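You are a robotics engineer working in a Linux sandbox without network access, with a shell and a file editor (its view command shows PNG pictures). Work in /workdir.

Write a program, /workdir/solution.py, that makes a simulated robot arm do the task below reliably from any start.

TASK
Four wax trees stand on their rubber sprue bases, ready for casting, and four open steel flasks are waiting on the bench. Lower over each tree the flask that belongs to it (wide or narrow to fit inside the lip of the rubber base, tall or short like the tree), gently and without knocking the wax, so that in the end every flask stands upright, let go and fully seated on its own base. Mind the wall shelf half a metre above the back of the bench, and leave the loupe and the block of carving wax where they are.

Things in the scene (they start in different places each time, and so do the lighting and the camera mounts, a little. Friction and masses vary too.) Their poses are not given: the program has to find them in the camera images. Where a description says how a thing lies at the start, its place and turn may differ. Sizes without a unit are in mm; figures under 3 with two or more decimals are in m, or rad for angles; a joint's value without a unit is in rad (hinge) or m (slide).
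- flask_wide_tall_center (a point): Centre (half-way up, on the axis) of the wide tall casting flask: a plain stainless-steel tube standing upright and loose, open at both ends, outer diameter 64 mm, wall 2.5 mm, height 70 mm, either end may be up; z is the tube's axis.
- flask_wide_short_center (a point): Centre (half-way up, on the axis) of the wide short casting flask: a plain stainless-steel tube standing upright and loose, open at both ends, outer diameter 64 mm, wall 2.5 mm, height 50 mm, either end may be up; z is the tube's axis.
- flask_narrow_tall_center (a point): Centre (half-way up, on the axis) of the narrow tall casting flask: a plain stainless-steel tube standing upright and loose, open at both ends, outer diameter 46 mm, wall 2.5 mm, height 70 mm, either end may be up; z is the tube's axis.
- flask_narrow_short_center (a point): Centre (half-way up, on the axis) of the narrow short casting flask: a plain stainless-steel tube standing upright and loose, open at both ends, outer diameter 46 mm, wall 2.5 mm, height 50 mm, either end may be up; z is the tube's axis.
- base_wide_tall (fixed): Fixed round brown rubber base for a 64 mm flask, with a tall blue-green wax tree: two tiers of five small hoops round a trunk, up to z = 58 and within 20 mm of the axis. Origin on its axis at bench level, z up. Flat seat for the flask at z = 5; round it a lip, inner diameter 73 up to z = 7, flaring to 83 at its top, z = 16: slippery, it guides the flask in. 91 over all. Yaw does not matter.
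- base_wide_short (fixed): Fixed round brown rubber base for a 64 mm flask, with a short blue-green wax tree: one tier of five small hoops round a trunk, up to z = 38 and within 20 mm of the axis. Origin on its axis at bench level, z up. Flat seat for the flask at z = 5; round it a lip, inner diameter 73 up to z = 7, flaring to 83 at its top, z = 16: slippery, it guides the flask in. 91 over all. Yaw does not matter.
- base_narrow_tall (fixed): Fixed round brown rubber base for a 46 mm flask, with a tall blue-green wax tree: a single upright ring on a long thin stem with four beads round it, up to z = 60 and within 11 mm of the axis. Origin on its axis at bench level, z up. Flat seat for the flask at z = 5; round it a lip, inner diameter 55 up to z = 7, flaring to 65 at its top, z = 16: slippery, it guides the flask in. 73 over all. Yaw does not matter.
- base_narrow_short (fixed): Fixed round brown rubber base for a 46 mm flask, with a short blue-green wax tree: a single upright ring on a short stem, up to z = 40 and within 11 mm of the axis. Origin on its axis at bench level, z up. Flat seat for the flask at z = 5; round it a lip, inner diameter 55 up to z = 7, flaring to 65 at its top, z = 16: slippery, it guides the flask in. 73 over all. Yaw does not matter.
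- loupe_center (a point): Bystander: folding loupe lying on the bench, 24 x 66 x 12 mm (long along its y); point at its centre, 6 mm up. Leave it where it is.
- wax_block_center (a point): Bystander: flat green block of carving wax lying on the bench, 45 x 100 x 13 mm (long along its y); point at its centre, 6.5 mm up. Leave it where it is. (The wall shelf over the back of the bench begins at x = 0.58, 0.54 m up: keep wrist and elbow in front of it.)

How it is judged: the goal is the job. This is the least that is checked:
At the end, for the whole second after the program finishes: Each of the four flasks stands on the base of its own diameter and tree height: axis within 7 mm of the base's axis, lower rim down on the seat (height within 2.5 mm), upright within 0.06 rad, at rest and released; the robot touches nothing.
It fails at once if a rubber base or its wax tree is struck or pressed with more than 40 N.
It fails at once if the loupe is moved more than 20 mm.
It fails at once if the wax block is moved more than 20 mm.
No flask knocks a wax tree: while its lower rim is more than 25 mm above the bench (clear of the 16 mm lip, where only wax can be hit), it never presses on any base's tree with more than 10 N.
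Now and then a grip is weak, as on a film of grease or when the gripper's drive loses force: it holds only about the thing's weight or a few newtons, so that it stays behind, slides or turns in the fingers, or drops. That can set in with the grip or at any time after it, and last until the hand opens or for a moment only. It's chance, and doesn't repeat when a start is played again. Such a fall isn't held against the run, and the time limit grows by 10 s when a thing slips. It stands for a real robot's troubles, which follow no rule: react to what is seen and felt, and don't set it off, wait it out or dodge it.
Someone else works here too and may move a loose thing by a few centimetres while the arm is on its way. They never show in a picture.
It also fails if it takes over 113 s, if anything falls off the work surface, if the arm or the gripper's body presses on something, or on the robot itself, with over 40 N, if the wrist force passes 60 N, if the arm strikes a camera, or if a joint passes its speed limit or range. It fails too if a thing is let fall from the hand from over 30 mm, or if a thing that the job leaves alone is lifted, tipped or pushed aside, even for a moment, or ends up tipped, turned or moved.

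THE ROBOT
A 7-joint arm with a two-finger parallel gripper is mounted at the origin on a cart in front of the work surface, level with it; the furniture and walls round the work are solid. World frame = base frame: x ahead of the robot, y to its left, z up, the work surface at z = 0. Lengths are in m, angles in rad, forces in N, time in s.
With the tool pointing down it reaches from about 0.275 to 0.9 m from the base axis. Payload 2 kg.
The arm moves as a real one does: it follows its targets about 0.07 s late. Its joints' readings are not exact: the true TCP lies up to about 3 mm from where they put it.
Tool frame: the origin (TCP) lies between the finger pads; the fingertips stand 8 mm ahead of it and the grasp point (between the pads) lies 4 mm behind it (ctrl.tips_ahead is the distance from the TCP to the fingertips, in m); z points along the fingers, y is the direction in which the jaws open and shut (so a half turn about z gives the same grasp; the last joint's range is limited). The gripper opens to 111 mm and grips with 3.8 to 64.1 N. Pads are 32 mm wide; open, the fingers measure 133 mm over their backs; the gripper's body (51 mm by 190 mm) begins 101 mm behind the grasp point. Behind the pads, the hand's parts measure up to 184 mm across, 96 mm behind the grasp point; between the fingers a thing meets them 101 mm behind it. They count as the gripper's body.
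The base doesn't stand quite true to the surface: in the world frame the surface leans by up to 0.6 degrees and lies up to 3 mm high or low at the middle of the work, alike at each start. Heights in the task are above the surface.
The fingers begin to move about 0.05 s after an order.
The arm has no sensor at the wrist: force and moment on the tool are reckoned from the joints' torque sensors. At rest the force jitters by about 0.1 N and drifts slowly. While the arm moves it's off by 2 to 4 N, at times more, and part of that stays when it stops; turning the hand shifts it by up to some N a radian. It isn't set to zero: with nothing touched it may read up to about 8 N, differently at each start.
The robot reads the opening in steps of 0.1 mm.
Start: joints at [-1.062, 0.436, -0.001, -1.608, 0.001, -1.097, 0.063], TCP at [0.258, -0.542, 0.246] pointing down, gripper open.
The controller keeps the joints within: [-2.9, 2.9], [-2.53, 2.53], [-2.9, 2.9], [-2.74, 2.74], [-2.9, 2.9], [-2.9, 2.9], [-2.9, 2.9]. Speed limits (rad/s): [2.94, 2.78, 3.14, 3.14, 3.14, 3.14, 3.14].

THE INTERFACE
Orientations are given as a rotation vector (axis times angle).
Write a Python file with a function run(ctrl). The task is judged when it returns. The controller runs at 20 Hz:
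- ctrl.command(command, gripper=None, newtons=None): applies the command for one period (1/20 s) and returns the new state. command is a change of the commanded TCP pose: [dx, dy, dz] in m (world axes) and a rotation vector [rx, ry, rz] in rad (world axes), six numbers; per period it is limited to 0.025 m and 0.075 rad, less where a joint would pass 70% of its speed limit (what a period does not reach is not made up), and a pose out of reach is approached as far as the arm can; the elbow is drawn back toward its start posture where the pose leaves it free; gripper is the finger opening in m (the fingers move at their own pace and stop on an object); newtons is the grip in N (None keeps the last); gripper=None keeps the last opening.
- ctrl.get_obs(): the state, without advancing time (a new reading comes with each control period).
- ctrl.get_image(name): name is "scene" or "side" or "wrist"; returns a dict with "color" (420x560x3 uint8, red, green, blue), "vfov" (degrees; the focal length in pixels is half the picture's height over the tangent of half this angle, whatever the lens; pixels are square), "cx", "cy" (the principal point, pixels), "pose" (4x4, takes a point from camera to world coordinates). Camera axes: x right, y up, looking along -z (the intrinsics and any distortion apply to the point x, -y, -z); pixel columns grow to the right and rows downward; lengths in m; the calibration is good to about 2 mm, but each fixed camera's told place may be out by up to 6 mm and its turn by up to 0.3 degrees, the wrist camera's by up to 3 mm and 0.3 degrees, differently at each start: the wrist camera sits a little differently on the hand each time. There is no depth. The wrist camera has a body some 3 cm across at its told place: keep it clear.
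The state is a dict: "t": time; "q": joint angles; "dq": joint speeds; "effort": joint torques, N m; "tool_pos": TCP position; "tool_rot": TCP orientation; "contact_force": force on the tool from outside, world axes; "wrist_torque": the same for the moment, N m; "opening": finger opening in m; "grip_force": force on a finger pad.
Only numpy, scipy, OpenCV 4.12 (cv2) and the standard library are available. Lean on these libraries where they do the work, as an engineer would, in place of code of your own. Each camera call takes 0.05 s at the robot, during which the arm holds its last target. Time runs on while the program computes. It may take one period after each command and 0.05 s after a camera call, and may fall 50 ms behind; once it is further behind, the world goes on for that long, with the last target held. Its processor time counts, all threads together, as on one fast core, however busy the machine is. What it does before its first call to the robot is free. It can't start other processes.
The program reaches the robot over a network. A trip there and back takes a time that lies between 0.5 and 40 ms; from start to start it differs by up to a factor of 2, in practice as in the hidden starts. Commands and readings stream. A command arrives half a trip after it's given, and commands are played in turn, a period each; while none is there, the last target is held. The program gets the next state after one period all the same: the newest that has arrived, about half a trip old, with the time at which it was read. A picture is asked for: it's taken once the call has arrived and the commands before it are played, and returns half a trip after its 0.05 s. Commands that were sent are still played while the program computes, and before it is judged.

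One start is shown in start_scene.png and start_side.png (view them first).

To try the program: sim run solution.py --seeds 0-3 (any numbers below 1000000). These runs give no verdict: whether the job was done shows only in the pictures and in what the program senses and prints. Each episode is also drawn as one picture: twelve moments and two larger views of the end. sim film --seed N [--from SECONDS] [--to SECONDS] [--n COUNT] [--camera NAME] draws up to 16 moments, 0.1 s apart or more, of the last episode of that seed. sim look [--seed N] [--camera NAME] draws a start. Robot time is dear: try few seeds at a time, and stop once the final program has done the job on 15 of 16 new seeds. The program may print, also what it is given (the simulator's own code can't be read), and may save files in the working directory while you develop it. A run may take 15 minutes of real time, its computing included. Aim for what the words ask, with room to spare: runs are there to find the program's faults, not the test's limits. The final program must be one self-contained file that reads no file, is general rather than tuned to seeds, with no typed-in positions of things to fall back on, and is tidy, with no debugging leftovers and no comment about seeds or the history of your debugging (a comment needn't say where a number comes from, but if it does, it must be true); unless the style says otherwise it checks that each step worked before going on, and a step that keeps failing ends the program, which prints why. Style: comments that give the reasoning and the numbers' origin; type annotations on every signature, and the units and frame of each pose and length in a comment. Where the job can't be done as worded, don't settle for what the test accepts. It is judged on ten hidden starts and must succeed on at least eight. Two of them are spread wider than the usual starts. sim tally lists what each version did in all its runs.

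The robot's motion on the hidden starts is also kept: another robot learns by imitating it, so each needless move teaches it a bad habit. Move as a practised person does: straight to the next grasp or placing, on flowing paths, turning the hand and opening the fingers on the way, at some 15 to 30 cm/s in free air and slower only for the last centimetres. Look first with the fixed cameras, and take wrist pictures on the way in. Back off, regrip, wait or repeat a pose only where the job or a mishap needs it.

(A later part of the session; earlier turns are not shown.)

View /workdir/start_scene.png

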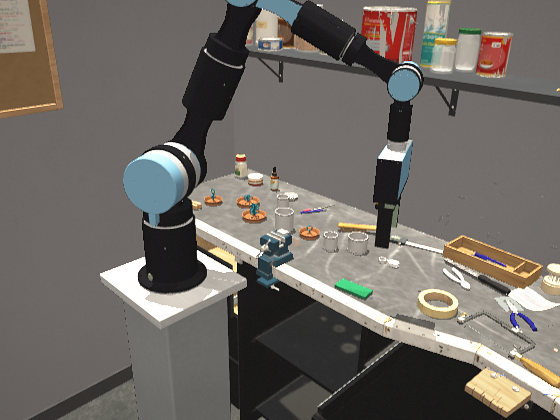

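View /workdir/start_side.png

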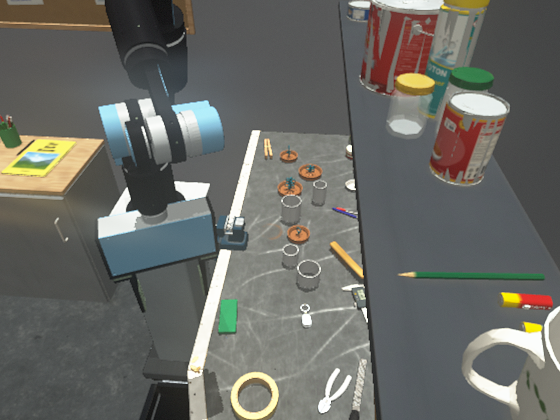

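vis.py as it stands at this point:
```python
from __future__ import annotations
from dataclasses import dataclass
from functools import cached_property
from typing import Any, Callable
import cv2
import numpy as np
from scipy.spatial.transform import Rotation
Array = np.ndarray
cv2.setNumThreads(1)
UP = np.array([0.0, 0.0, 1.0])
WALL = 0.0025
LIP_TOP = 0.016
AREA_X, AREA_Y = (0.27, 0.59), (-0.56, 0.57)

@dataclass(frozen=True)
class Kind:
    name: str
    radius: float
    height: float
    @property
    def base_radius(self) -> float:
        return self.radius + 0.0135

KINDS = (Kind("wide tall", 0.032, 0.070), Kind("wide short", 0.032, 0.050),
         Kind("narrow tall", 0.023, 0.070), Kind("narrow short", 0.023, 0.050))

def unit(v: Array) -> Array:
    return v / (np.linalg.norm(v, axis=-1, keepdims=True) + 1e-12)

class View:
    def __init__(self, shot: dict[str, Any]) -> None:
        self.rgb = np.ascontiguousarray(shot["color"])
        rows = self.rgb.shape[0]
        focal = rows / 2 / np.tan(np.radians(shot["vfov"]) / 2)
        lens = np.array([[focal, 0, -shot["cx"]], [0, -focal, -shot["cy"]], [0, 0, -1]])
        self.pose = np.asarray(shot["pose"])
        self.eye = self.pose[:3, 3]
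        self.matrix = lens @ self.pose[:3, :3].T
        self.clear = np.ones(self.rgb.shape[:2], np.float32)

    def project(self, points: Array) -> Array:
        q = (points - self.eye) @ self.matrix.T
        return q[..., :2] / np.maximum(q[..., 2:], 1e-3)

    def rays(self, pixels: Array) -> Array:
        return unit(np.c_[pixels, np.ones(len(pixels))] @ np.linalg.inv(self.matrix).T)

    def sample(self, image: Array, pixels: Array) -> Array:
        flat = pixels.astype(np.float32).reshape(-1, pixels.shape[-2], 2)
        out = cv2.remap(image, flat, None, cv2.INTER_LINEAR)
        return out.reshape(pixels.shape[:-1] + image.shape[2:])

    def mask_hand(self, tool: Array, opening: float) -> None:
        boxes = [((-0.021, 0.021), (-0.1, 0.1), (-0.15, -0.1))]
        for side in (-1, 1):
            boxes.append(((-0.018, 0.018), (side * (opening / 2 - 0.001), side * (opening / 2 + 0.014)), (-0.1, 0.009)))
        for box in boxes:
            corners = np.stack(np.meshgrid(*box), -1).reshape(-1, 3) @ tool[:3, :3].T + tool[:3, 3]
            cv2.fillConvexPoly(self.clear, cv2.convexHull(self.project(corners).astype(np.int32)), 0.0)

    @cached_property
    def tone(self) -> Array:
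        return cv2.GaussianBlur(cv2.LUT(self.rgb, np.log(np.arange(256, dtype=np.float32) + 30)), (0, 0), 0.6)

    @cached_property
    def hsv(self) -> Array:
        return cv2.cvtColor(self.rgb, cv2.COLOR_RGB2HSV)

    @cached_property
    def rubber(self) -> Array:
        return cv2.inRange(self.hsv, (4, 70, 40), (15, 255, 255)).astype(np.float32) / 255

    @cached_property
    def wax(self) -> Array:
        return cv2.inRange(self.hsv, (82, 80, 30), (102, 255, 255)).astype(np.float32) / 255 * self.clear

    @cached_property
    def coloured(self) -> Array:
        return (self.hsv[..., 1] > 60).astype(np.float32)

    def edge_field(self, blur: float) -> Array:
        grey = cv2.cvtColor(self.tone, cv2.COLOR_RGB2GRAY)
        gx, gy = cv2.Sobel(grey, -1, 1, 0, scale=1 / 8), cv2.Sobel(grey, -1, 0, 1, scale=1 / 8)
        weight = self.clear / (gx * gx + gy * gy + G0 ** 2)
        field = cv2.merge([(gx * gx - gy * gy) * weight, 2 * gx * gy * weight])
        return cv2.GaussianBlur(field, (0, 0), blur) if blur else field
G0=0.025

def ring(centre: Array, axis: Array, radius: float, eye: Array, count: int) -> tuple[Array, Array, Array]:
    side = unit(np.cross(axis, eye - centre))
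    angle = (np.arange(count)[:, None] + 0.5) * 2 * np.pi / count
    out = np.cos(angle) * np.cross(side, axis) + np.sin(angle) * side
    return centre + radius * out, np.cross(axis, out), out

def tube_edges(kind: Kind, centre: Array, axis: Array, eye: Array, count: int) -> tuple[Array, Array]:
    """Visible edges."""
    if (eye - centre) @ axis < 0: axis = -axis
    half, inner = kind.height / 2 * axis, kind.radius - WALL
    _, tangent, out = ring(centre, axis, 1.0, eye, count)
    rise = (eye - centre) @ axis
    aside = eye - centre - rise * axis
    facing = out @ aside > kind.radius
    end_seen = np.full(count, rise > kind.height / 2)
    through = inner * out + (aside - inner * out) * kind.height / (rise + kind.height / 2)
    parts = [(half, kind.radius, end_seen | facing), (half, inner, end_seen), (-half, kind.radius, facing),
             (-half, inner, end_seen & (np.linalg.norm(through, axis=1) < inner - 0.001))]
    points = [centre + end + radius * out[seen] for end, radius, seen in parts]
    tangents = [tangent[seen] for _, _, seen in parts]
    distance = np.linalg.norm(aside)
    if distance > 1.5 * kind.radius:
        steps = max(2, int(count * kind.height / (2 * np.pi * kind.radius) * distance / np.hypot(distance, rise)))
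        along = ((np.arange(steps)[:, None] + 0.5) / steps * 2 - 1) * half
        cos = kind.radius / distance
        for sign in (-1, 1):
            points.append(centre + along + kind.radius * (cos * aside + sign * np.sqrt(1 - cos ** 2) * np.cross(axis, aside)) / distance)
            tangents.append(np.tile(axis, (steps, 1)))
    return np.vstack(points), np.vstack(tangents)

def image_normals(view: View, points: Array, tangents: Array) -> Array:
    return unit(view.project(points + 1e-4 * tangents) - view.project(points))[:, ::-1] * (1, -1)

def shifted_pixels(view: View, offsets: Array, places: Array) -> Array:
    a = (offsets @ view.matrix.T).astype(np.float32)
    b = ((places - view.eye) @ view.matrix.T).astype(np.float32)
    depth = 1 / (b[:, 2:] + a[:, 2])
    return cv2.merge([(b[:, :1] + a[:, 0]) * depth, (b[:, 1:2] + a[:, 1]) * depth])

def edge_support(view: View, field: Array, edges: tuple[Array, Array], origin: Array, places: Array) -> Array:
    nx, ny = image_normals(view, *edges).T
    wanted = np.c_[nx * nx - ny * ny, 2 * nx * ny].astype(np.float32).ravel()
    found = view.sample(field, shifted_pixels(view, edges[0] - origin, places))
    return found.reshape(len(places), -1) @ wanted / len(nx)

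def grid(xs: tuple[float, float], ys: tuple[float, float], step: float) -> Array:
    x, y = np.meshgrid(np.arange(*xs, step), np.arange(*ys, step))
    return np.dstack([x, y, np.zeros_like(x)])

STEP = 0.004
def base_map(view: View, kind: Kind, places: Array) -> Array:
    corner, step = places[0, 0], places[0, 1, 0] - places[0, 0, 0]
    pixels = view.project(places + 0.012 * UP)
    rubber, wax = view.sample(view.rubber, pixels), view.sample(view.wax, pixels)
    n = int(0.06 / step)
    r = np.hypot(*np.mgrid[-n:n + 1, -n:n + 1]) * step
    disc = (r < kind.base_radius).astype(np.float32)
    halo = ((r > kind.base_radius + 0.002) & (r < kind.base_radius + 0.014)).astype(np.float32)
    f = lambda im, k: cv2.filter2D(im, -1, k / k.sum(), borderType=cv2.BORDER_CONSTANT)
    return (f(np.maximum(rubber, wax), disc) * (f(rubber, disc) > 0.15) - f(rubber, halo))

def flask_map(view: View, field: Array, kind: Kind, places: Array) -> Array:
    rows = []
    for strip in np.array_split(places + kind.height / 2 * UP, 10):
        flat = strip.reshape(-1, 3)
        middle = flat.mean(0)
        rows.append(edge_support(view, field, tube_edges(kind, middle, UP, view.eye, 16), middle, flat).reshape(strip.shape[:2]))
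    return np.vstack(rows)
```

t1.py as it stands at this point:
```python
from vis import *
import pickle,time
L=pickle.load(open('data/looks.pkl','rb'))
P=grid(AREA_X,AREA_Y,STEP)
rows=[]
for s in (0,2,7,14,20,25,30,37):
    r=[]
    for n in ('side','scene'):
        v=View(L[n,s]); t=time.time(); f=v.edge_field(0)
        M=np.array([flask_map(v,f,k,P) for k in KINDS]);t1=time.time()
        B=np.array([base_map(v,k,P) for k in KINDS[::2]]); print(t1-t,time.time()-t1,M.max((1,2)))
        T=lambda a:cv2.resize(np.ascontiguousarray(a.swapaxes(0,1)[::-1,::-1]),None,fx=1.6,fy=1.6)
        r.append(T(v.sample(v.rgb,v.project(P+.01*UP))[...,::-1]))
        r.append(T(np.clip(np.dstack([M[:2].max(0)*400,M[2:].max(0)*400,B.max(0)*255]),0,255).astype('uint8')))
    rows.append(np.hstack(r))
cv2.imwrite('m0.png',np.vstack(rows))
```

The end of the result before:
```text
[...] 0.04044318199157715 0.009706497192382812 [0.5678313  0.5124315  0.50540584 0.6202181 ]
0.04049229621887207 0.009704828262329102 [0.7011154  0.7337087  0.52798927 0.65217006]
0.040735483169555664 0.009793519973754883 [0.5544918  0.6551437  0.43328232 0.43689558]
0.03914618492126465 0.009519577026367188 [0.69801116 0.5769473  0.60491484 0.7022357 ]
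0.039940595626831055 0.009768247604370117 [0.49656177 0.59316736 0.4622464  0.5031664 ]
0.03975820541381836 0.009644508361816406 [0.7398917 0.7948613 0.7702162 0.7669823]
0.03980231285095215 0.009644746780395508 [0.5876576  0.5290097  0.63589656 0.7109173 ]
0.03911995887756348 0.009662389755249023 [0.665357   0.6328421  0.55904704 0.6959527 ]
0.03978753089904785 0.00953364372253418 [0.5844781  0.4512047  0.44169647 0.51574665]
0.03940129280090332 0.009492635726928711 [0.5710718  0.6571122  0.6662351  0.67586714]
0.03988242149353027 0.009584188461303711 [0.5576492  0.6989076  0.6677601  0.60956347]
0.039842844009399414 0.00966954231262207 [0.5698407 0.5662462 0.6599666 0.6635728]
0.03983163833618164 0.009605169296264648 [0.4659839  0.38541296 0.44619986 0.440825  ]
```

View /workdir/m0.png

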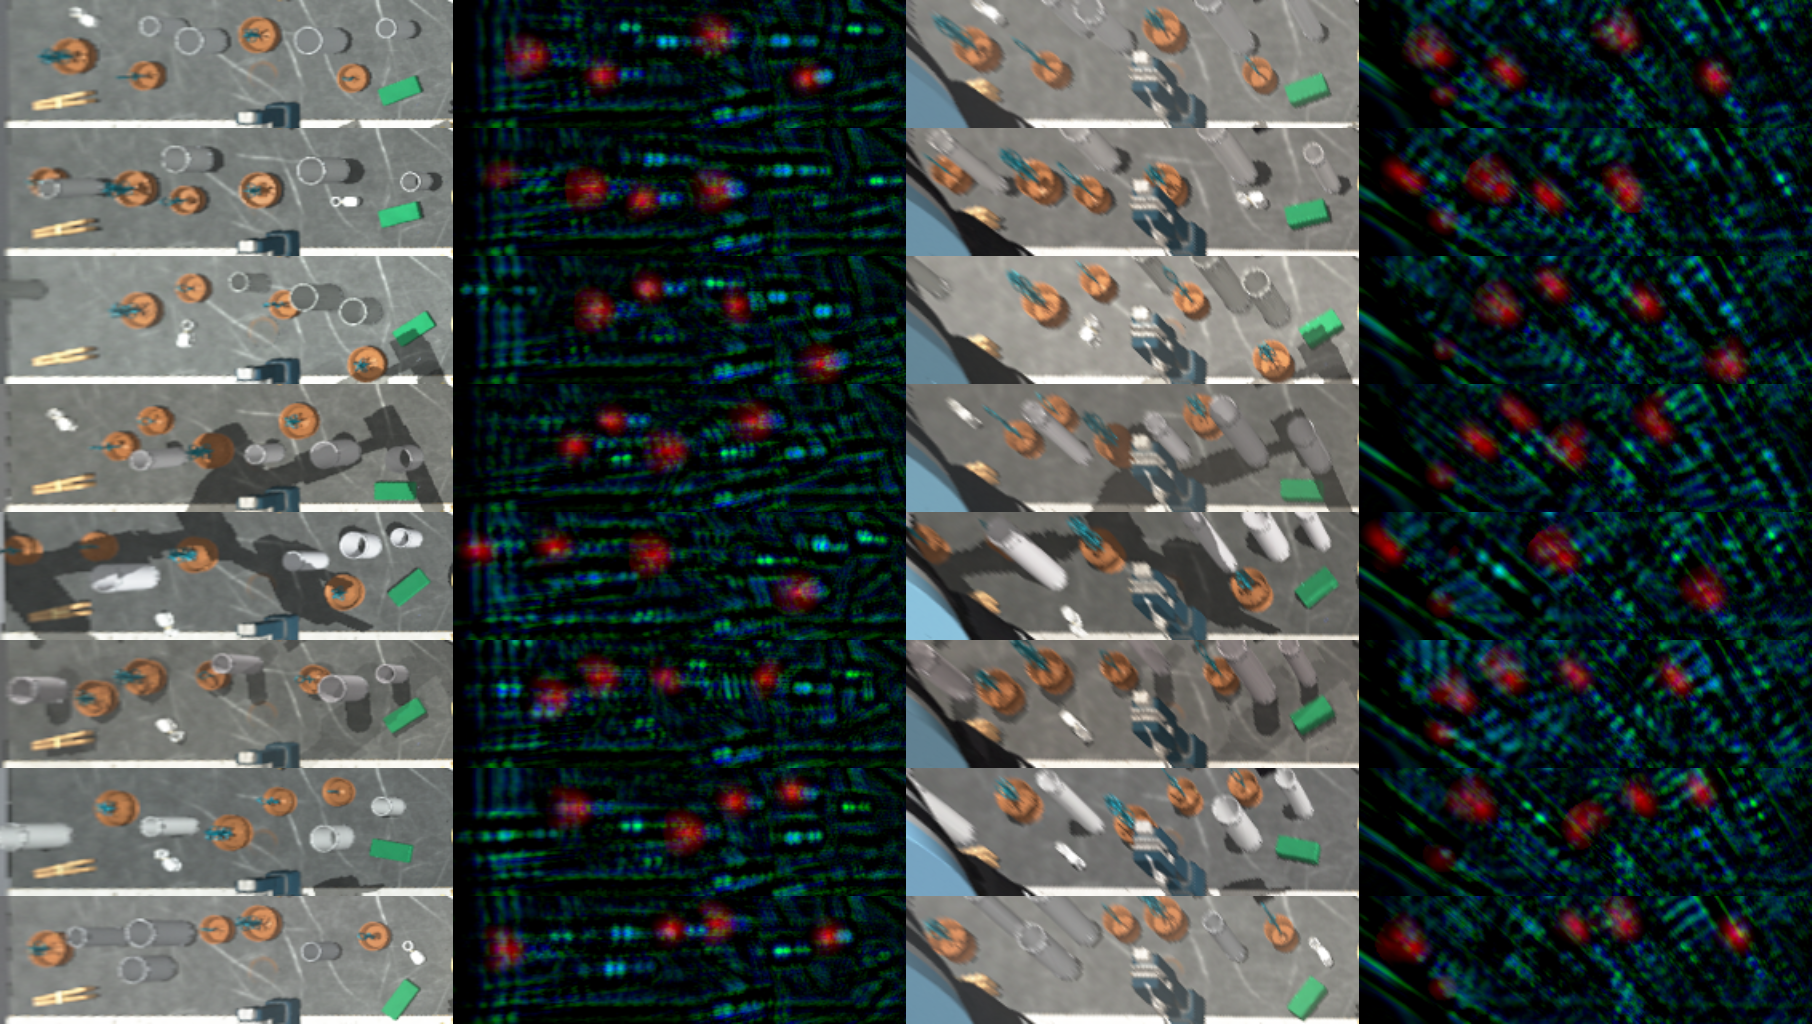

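```bash
cd /workdir; python3 - <<'E'
s=open('vis.py').read()
s=s[:s.index('def flask_map')]+'''
def flask_map(view: View, field: Array, kind: Kind, places: Array) -> Array:
    rows = []
    for strip in np.array_split(places + kind.height / 2 * UP, 10):
        flat = strip.reshape(-1, 3)
        middle = flat.mean(0)
        edges = tube_edges(kind, middle, UP, view.eye, 16)
        tinted = view.sample(view.coloured, shifted_pixels(view, 0.7 * (edges[0][::3] - middle), flat)).mean(1)
        rows.append((edge_support(view, field, edges, middle, flat) - 0.6 * tinted).reshape(strip.shape[:2]))
    return np.vstack(rows)

def peaks(score: Array, places: Array, count: int, apart: float) -> list[tuple[float, Array]]:
    score, places, found = score.ravel().copy(), places.reshape(-1, 3), []
    for _ in range(count):
        best = int(score.argmax())
        found.append((float(score[best]), places[best]))
        score[(np.abs(places[:, 0] - places[best, 0]) < apart) & (np.abs(places[:, 1] - places[best, 1]) < apart)] = -np.inf
    return found

import itertools
from scipy import ndimage
def best_layout(options, apart):
    layouts = (l for l in itertools.product(*options)
               if all(np.hypot(*(a[1] - b[1])[:2]) > apart for a, b in itertools.combinations(l, 2)))
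    return max(layouts, key=lambda l: sum(s for s, _ in l))

def tree_height(view: View, foot: Array, reach: float) -> tuple[float, float]:
    """height of wax centroid, weight"""
    ends = view.project(np.array([foot + 0.008 * UP, foot + 0.06 * UP]))
    scale = abs(view.matrix[0] @ view.pose[:3, 0]) / np.linalg.norm(foot - view.eye)
    mask = np.zeros(view.wax.shape, np.uint8)
    cv2.line(mask, *map(tuple, ends.round().astype(int)), 1, int(2 * reach * scale) + 3)
    rows, cols = np.nonzero(mask * (view.wax > 0))
    if len(rows) < 3: return 0.0, 0.0
    span = ends[1] - ends[0]
    return 0.008 + 0.052 * ((np.array([cols.mean(), rows.mean()]) - ends[0]) @ span) / (span @ span), len(rows)/scale**2*1e6

def survey(views):
    places = grid(AREA_X, AREA_Y, STEP)
    bases = [np.array([base_map(v, k, places) for k in KINDS[::2]]) for v in views]
    flasks = []
    for v in views:
        field = v.edge_field(0)
        flasks.append(np.array([flask_map(v, field, k, places) for k in KINDS]))
    a, b = (np.maximum(m.max(0), 0) ** 2 for m in bases)
    n = 12
    shift = np.array(cv2.minMaxLoc(cv2.matchTemplate(np.pad(a, n), b, cv2.TM_CCORR))[3][::-1]) - n
    moves = [-(shift // 2), shift - shift // 2]
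    fuse = lambda maps: sum(ndimage.shift(m, (0, *d), order=0) for m, d in zip(maps, moves)) / 2
    base = fuse(bases)
    flask = fuse([ndimage.maximum_filter(np.maximum(m,0), (1, 3, 3)) for m in flasks]) + 0.1 * fuse(flasks)
    B = best_layout([peaks(base[i // 2], places, 5, 0.04) for i in range(4)], 0.07)
    for _, p in B:
        flask[:, np.hypot(*(places - p).transpose(2, 0, 1)[:2]) < 0.06] = -1
    F = best_layout([peaks(m, places, 6, 0.012) for m in flask], 0.055)
    return B, F, moves, flask
'''
open('vis.py','w').write(s)
E
cat > t1.py <<'E'
from vis import *
import pickle,time
L=pickle.load(open('data/looks.pkl','rb'))
rows=[]
rng=np.random.default_rng(0)
for s in range(40):
    V=[]
    for n in ('side','scene'):
        sh=dict(L[n,s]);T=sh['pose'].copy();T[:3,3]+=rng.uniform(-.004,.004,3);T[:3,:3]=Rotation.from_rotvec(rng.uniform(-.003,.003,3)).as_matrix()@T[:3,:3];sh['pose']=T;V.append(View(sh))
    t=time.time();B,F,mv,fl=survey(V);t=time.time()-t
    th=[[tree_height(v,p-np.r_[m[::-1]*STEP,0],.02 if i<2 else .011) for v,m in zip(V,mv)] for i,(_,p) in enumerate(B)]
    print(s,round(t,2),mv[0]*2,np.round([b[0] for b in B],2),np.round([b[0] for b in F],2),[[int(h[0]*1000) for h in x] for x in th])
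    v=V[0];P=grid((.25,.6),(-.55,.65),.0026)
    T=lambda a:np.ascontiguousarray(a.swapaxes(0,1)[::-1,::-1])
    im=cv2.resize(v.rgb,None,fx=3,fy=3,interpolation=cv2.INTER_CUBIC)[...,::-1].copy()
    off=np.r_[mv[0][::-1]*STEP,0]
    for k,(sc,p) in zip(KINDS,F):
        for q in v.project(tube_edges(k,p-off+k.height/2*UP,UP,v.eye,12)[0]): cv2.circle(im,tuple((q*3+1).astype(int)),1,(0,0,255) if k.height>.06 else (0,255,255),-1)
    for k,(sc,p) in zip(KINDS,B):
        for q in v.project(ring(p-off+.016*UP,UP,k.base_radius,v.eye,16)[0]): cv2.circle(im,tuple((q*3+1).astype(int)),1,(255,0,0) if k.radius>.03 else (0,255,0),-1)
    im=np.rot90(im[115*3:365*3,240*3:350*3]).copy();im=cv2.resize(im,None,fx=.65,fy=.65,interpolation=cv2.INTER_AREA);cv2.putText(im,str(s),(2,15),0,.5,(0,0,255),2);rows.append(im)
for j in (0,1): cv2.imwrite(f'm{j}.png',np.vstack([np.hstack(rows[i:i+4]) for i in range(j*20,j*20+20,4)]))
E
OMP_NUM_THREADS=1 python3 t1.py
```

View /workdir/m0.png

View /workdir/m1.png

```text
0 0.16 [4 4] [0.63 0.62 0.73 0.65] [0.63 0.54 0.64 0.39] [[42, 50], [29, 30], [26, 23], [42, 46]]
1 0.16 [ 0 -2] [0.69 0.62 0.69 0.51] [0.54 0.68 0.51 0.63] [[40, 18], [38, 47], [24, 27], [47, 47]]
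2 0.15 [-4  2] [0.71 0.65 0.61 0.42] [0.7  0.48 0.36 0.72] [[38, 43], [52, 48], [45, 37], [0, 23]]
3 0.15 [2 4] [0.67 0.61 0.66 0.62] [0.53 0.67 0.68 0.55] [[38, 33], [30, 29], [42, 43], [0, 34]]
4 0.15 [0 4] [0.61 0.6  0.72 0.65] [0.73 0.65 0.57 0.44] [[35, 37], [44, 50], [35, 35], [0, 34]]
5 0.15 [ 0 -2] [0.66 0.66 0.73 0.42] [0.64 0.59 0.65 0.48] [[42, 47], [33, 36], [28, 32], [47, 0]]
6 0.15 [2 4] [0.67 0.66 0.66 0.63] [0.45 0.45 0.53 0.38] [[37, 35], [34, 36], [29, 34], [43, 40]]
Traceback (most recent call last):
  File "/workdir/t1.py", line 10, in <module>
    t=time.time();B,F,mv,fl=survey(V);t=time.time()-t
                            ~~~~~~^^^
  File "/workdir/vis.py", line 204, in survey
    F = best_layout([peaks(m, places, 6, 0.012) for m in flask], 0.055)
  File "/workdir/vis.py", line 174, in best_layout
    return max(layouts, key=lambda l: sum(s for s, _ in l))
ValueError: max() iterable argument is empty
```

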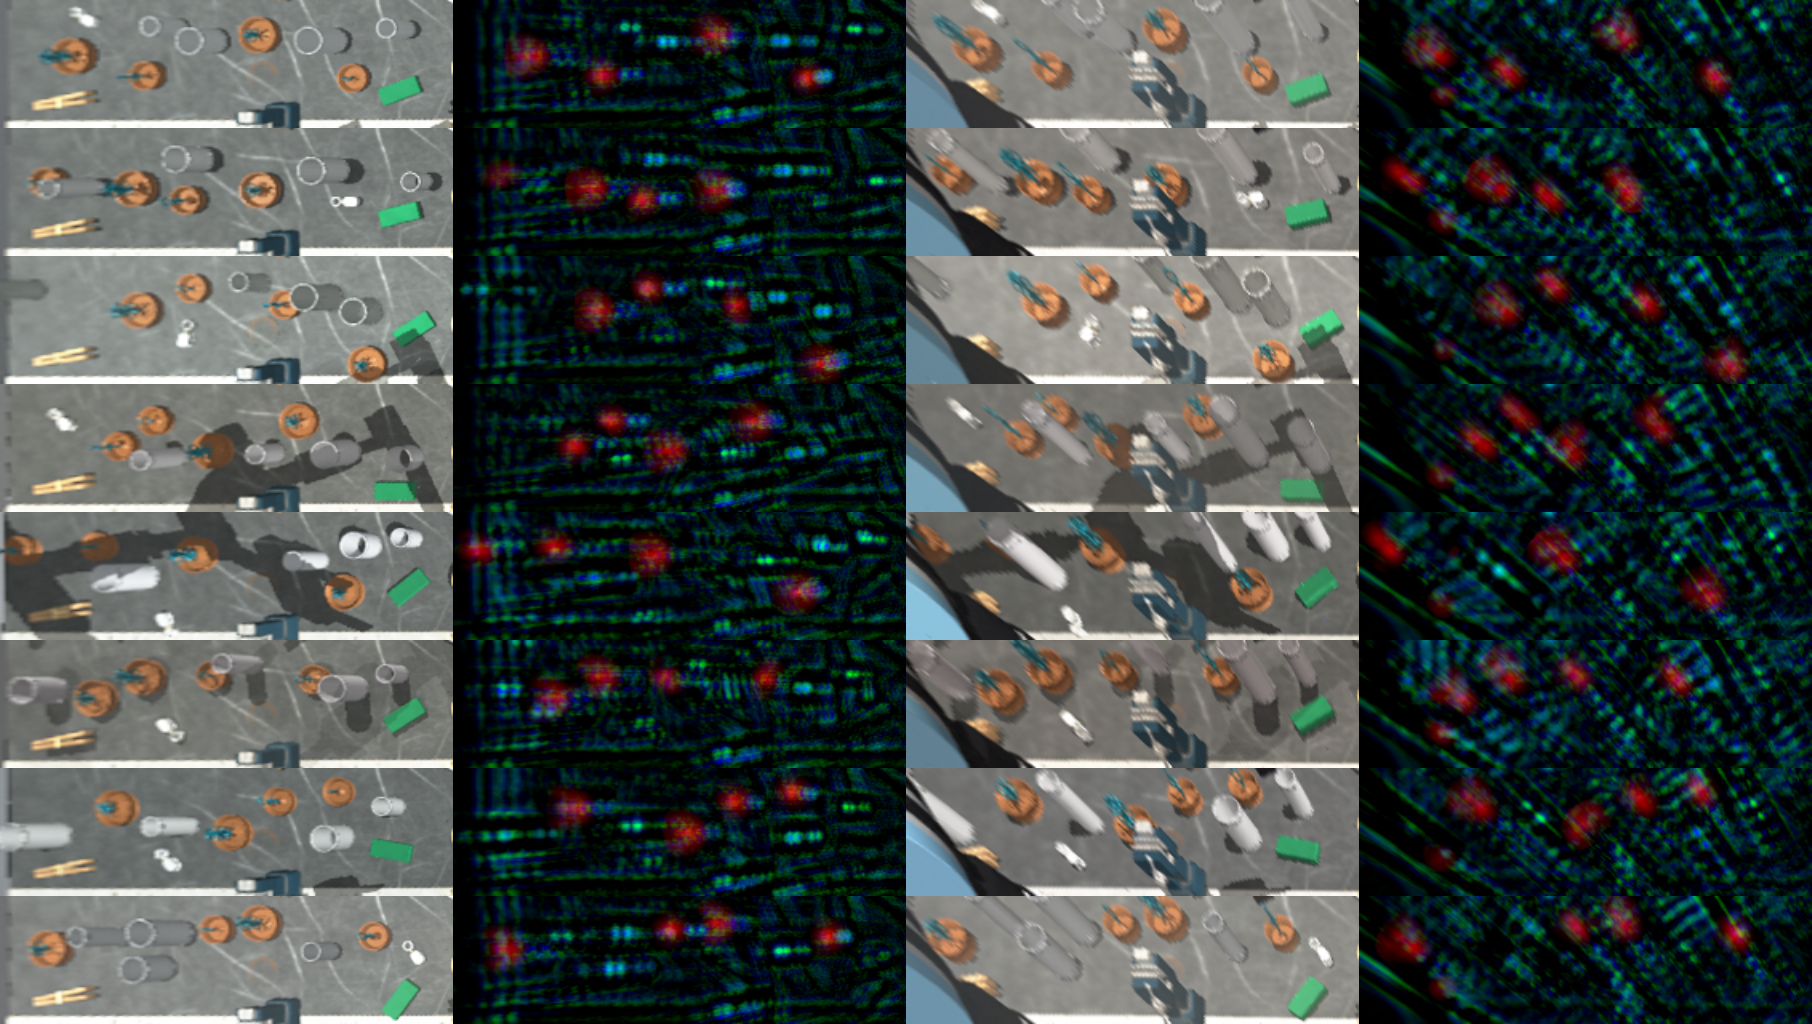

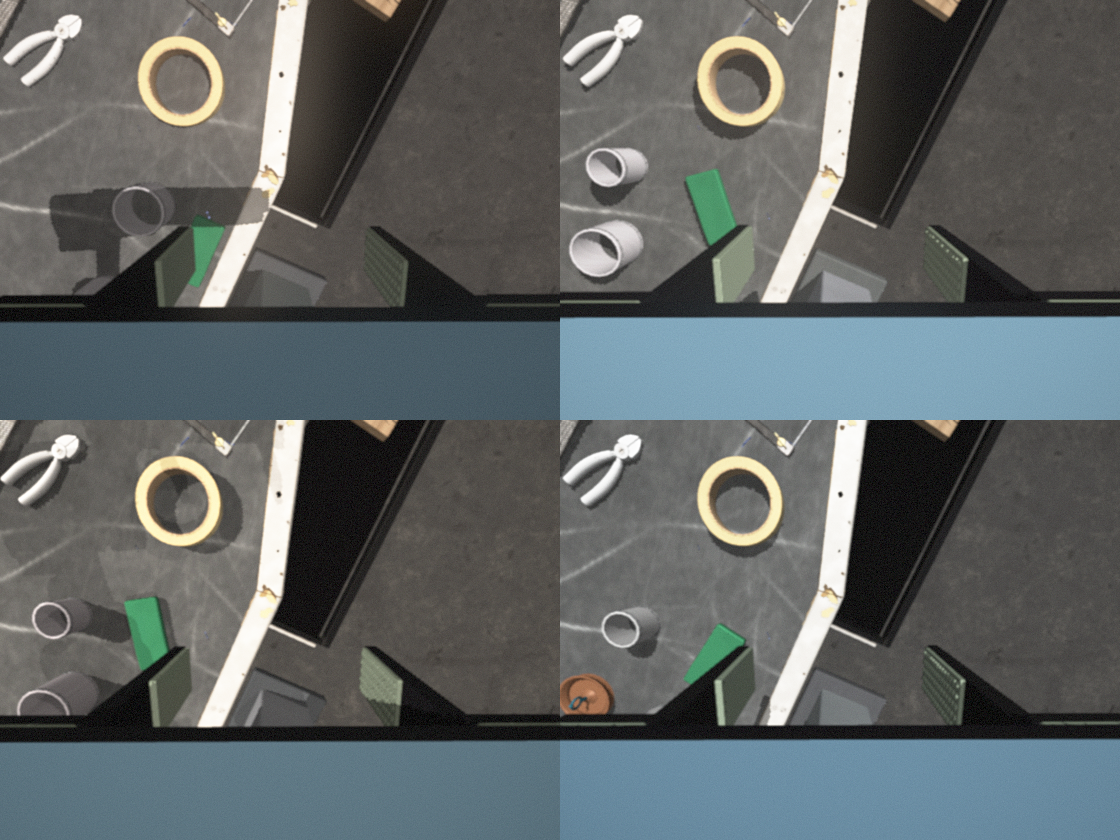

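```bash
cd /workdir; python3 - <<'E'
s=open('vis.py').read()
a=s.index('def best_layout');b=s.index('def tree_height')
s=s[:a]+'''from scipy.optimize import linear_sum_assignment
def best_near(score, places, site, reach):
    near = np.hypot(places[..., 0] - site[0], places[..., 1] - site[1]) < reach
    best = score[near].argmax()
    return float(score[near][best]), places[near][best]
def best_layout(maps, places, apart):
    sites = peaks(np.max(maps, 0), places, 6, apart)
    options = [[best_near(m, places, site, 0.025) for _, site in sites] for m in maps]
    _, chosen = linear_sum_assignment([[s for s, _ in row] for row in options], maximize=True)
    return [row[i] for row, i in zip(options, chosen)]

'''+s[b:]
s=s.replace("best_layout([peaks(base[i // 2], places, 5, 0.04) for i in range(4)], 0.07)","best_layout(base[[0,0,1,1]], places, 0.06)")
s=s.replace("best_layout([peaks(m, places, 6, 0.012) for m in flask], 0.055)","best_layout(flask, places, 0.05)")
s=s.replace("return B, F, moves, flask","return B, F, moves, bases")
s=s.replace("(82, 80, 30), (102, 255, 255)","(75, 45, 30), (100, 255, 255)")
open('vis.py','w').write(s)
s=open('t1.py').read()
s=s.replace("tree_height(v,p-np.r_[m[::-1]*STEP,0],.02 if i<2 else .011) for v,m in zip(V,mv)","tree_height(v,best_near(bm[i//2],grid(AREA_X,AREA_Y,STEP),p-np.r_[m[::-1]*STEP,0],.01)[1],.02 if i<2 else .011) for v,m,bm in zip(V,mv,fl)").replace("[[int(h[0]*1000) for h in x] for x in th]","' | '.join(' '.join(f'{h[0]*1000:2.0f}/{h[1]:4.0f}' for h in x) for x in th)")
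open('t1.py','w').write(s)
E
OMP_NUM_THREADS=1 python3 t1.py
```

View /workdir/m0.png

View /workdir/m1.png

```text
0 0.17 [4 4] [0.64 0.64 0.73 0.66] [0.63 0.54 0.64 0.39] 48/ 886 49/ 980 | 30/ 302 33/ 454 | 27/  85 25/  98 | 45/ 273 45/ 321
1 0.15 [ 0 -2] [0.62 0.7  0.7  0.51] [0.54 0.68 0.51 0.63] 36/ 338 49/ 530 | 45/ 373 20/ 617 | 26/  83 23/ 140 | 51/ 738 47/ 666
2 0.15 [-4  2] [0.72 0.64 0.59 0.44] [0.69 0.5  0.37 0.72] 45/ 336 42/ 305 | 49/ 798 50/ 961 | 45/ 269 43/ 358 |  0/   0 22/ 142
3 0.15 [2 4] [0.62 0.69 0.66 0.63] [0.53 0.67 0.68 0.55] 26/ 267 34/ 412 | 35/ 791 36/ 876 | 43/ 286 44/ 252 | 34/  76 34/ 143
4 0.15 [0 4] [0.62 0.62 0.73 0.65] [0.73 0.65 0.57 0.44] 31/ 282 39/ 366 | 47/ 894 50/ 958 | 39/ 230 32/ 306 | 32/  59 38/ 118
5 0.15 [ 2 -2] [0.66 0.66 0.71 0.45] [0.64 0.6  0.65 0.47] 42/ 757 49/ 816 | 36/ 302 37/ 444 | 29/ 113 24/ 146 | 51/ 282  0/   0
6 0.14 [2 4] [0.68 0.67 0.66 0.64] [0.33 0.69 0.63 0.61] 37/ 733 33/ 861 | 33/ 381 38/ 451 | 28/  74 39/ 163 | 40/ 370 45/ 372
7 0.14 [-2  0] [0.73 0.67 0.63 0.65] [0.66 0.77 0.29 0.61] 30/ 343 29/ 381 | 47/ 808 47/ 794 | 35/ 224 43/ 274 | 27/  63 36/ 123
8 0.14 [0 2] [0.66 0.71 0.69 0.51] [0.66 0.49 0.33 0.51] 39/ 702 45/ 737 | 25/  54 13/ 208 | 36/ 197 38/ 371 | 47/ 189 43/ 326
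9 0.14 [0 2] [0.62 0.67 0.6  0.63] [0.46 0.44 0.54 0.47] 30/ 320 36/ 380 | 41/ 574 48/ 960 | 31/  72 39/ 185 | 45/ 316 48/ 429
10 0.14 [-4 -2] [0.68 0.68 0.64 0.48] [0.5  0.51 0.46 0.6 ] 37/ 660 48/ 893 |  0/   0 32/ 114 | 45/ 271 39/ 205 | 13/ 365 25/ 296
11 0.14 [4 4] [0.6  0.6  0.64 0.61] [0.66 0.69 0.65 0.71] 29/ 372 21/ 437 | 45/ 823 51/1074 | 29/  56 17/ 204 | 49/ 359 47/ 274
12 0.14 [4 6] [0.58 0.62 0.71 0.56] [0.54 0.52 0.52 0.41] 36/ 360 27/ 254 | 44/ 665 35/ 600 | 44/ 421 32/ 310 | 30/  45 29/  61
13 0.14 [4 2] [0.73 0.64 0.61 0.62] [0.6  0.64 0.48 0.55] 43/ 292 41/ 343 | 25/ 361 32/ 391 | 56/ 839 38/ 118 | 27/  63 37/ 132
14 0.14 [4 2] [0.62 0.63 0.55 0.6 ] [0.64 0.61 0.56 0.62] 30/ 351 21/ 454 | 42/ 666 33/ 768 | 38/  80 37/ 145 | 37/ 283 33/ 396
15 0.15 [4 4] [0.6  0.64 0.74 0.47] [0.54 0.48 0.49 0.57] 28/ 272 21/ 400 | 42/ 365 25/  54 | 24/  97 25/ 156 | 48/ 265 35/ 101
16 0.14 [-2  2] [0.7  0.62 0.6  0.45] [0.56 0.66 0.6  0.66] 44/ 293 41/ 340 | 42/ 692 48/ 837 |  0/   0 34/ 128 | 42/ 359 40/  91
17 0.14 [2 4] [0.6  0.57 0.66 0.54] [0.6  0.52 0.46 0.61] 37/ 330 39/ 399 | 46/ 744 50/ 853 | 44/ 328 28/ 280 | 28/  55 24/ 129
18 0.14 [0 4] [0.66 0.62 0.66 0.61] [0.44 0.58 0.53 0.32] 24/ 375 23/ 340 | 42/ 591 48/ 815 | 46/ 337 47/ 305 |  0/   0 37/ 146
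19 0.15 [2 2] [0.72 0.58 0.61 0.48] [0.61 0.6  0.5  0.67] 34/  51 29/ 109 | 28/ 293 23/ 459 | 49/ 385 49/ 393 | 54/ 757 52/ 973
20 0.15 [-2  2] [0.66 0.67 0.67 0.35] [0.57 0.74 0.74 0.81] 44/ 860 49/1005 | 29/ 444 35/ 529 | 38/ 216 37/ 199 | 24/ 133  0/   0
21 0.15 [0 2] [0.73 0.65 0.63 0.39] [0.44 0.6  0.52 0.54] 44/ 362 42/ 298 | 27/ 369 23/ 437 | 27/  71 25/  95 | 24/ 936 33/ 442
22 0.14 [ 2 -2] [0.71 0.64 0.62 0.55] [0.48 0.6  0.66 0.68] 29/  65 31/ 129 | 42/ 613 46/ 754 | 48/ 269 40/ 352 | 35/ 272 45/ 209
23 0.14 [0 4] [0.58 0.66 0.62 0.61] [0.57 0.51 0.53 0.68] 29/ 381 38/ 420 | 40/ 715 31/ 927 | 48/ 283 51/ 343 | 41/  45 40/ 194
24 0.15 [2 0] [0.66 0.68 0.73 0.73] [0.54 0.61 0.6  0.59] 34/ 379 38/ 411 | 42/ 669 47/ 864 | 38/ 251 35/ 250 | 24/ 127 33/  84
25 0.15 [2 4] [0.67 0.64 0.61 0.53] [0.67 0.34 0.42 0.65] 49/ 690 50/1017 | 37/ 292 38/ 379 | 35/ 230 33/ 427 | 21/  73 38/ 133
26 0.14 [4 0] [0.6  0.64 0.61 0.36] [0.56 0.56 0.55 0.4 ] 33/ 298 40/ 395 | 42/ 703 34/ 926 | 52/ 226 43/ 326 | 28/  44  0/   0
27 0.16 [2 2] [0.62 0.64 0.61 0.48] [0.51 0.35 0.48 0.74] 26/ 405 23/ 421 | 41/ 802 45/ 937 | 28/  51 38/ 173 | 36/ 346 39/ 276
28 0.16 [2 4] [0.68 0.68 0.72 0.47] [0.59 0.79 0.57 0.51] 41/ 672 36/ 897 | 27/  60 27/ 118 | 42/ 340 32/ 451 | 43/ 327  0/   0
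29 0.15 [4 8] [0.72 0.64 0.6  0.47] [0.6  0.53 0.66 0.72] 39/ 263 14/ 752 | 38/ 606 43/ 916 |  0/   0 39/ 155 | 43/ 259 42/ 428
30 0.15 [0 2] [0.63 0.5  0.67 0.64] [0.38 0.74 0.73 0.69] 35/ 380 37/ 550 | 45/ 942 36/1031 | 28/  92 26/ 140 | 43/ 364 43/ 256
31 0.15 [-4  0] [0.59 0.67 0.57 0.59] [0.47 0.72 0.5  0.49] 36/ 332 37/ 337 | 36/ 683 37/ 804 | 23/  65 21/ 113 | 48/ 278 43/ 295
32 0.15 [2 4] [0.64 0.65 0.59 0.66] [0.53 0.47 0.62 0.45] 24/ 277 33/ 376 | 44/ 828 51/ 905 | 32/  86 41/ 148 | 41/ 252 46/ 361
33 0.15 [4 2] [0.7  0.64 0.66 0.66] [0.7  0.49 0.51 0.25] 27/ 419 29/ 482 | 46/ 994 48/1093 | 28/ 103 38/ 157 | 41/ 368 35/ 365
34 0.15 [2 8] [0.71 0.53 0.67 0.49] [0.47 0.5  0.4  0.63]  0/   0 29/ 107 | 26/ 250 24/ 329 | 39/ 188 32/ 276 | 56/ 654 53/ 811
35 0.15 [4 4] [0.7  0.67 0.57 0.56] [0.67 0.55 0.45 0.55] 39/ 687 33/ 949 | 23/ 278 23/ 411 | 30/  52 22/ 173 | 50/ 254 49/ 410
36 0.16 [-2 -2] [0.62 0.68 0.72 0.56] [0.51 0.51 0.58 0.55] 40/ 604 46/ 847 | 27/  45 30/ 125 | 36/ 223 47/ 358 | 42/ 337 42/ 437
37 0.15 [0 2] [0.65 0.66 0.74 0.65] [0.54 0.51 0.34 0.62] 28/ 321 39/ 455 | 43/ 646 48/ 893 | 37/ 249 30/ 301 | 31/  57 34/ 109
38 0.15 [4 4] [0.62 0.68 0.59 0.62] [0.74 0.62 0.7  0.64] 30/ 309 25/ 366 | 38/ 644 35/ 992 | 52/ 280 46/ 416 | 34/  48 37/ 106
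39 0.15 [6 4] [0.63 0.64 0.65 0.38] [0.64 0.5  0.59 0.46] 41/ 568 34/ 817 | 33/ 286 39/ 405 | 47/ 258 37/ 254 | 28/  35 33/  47
```

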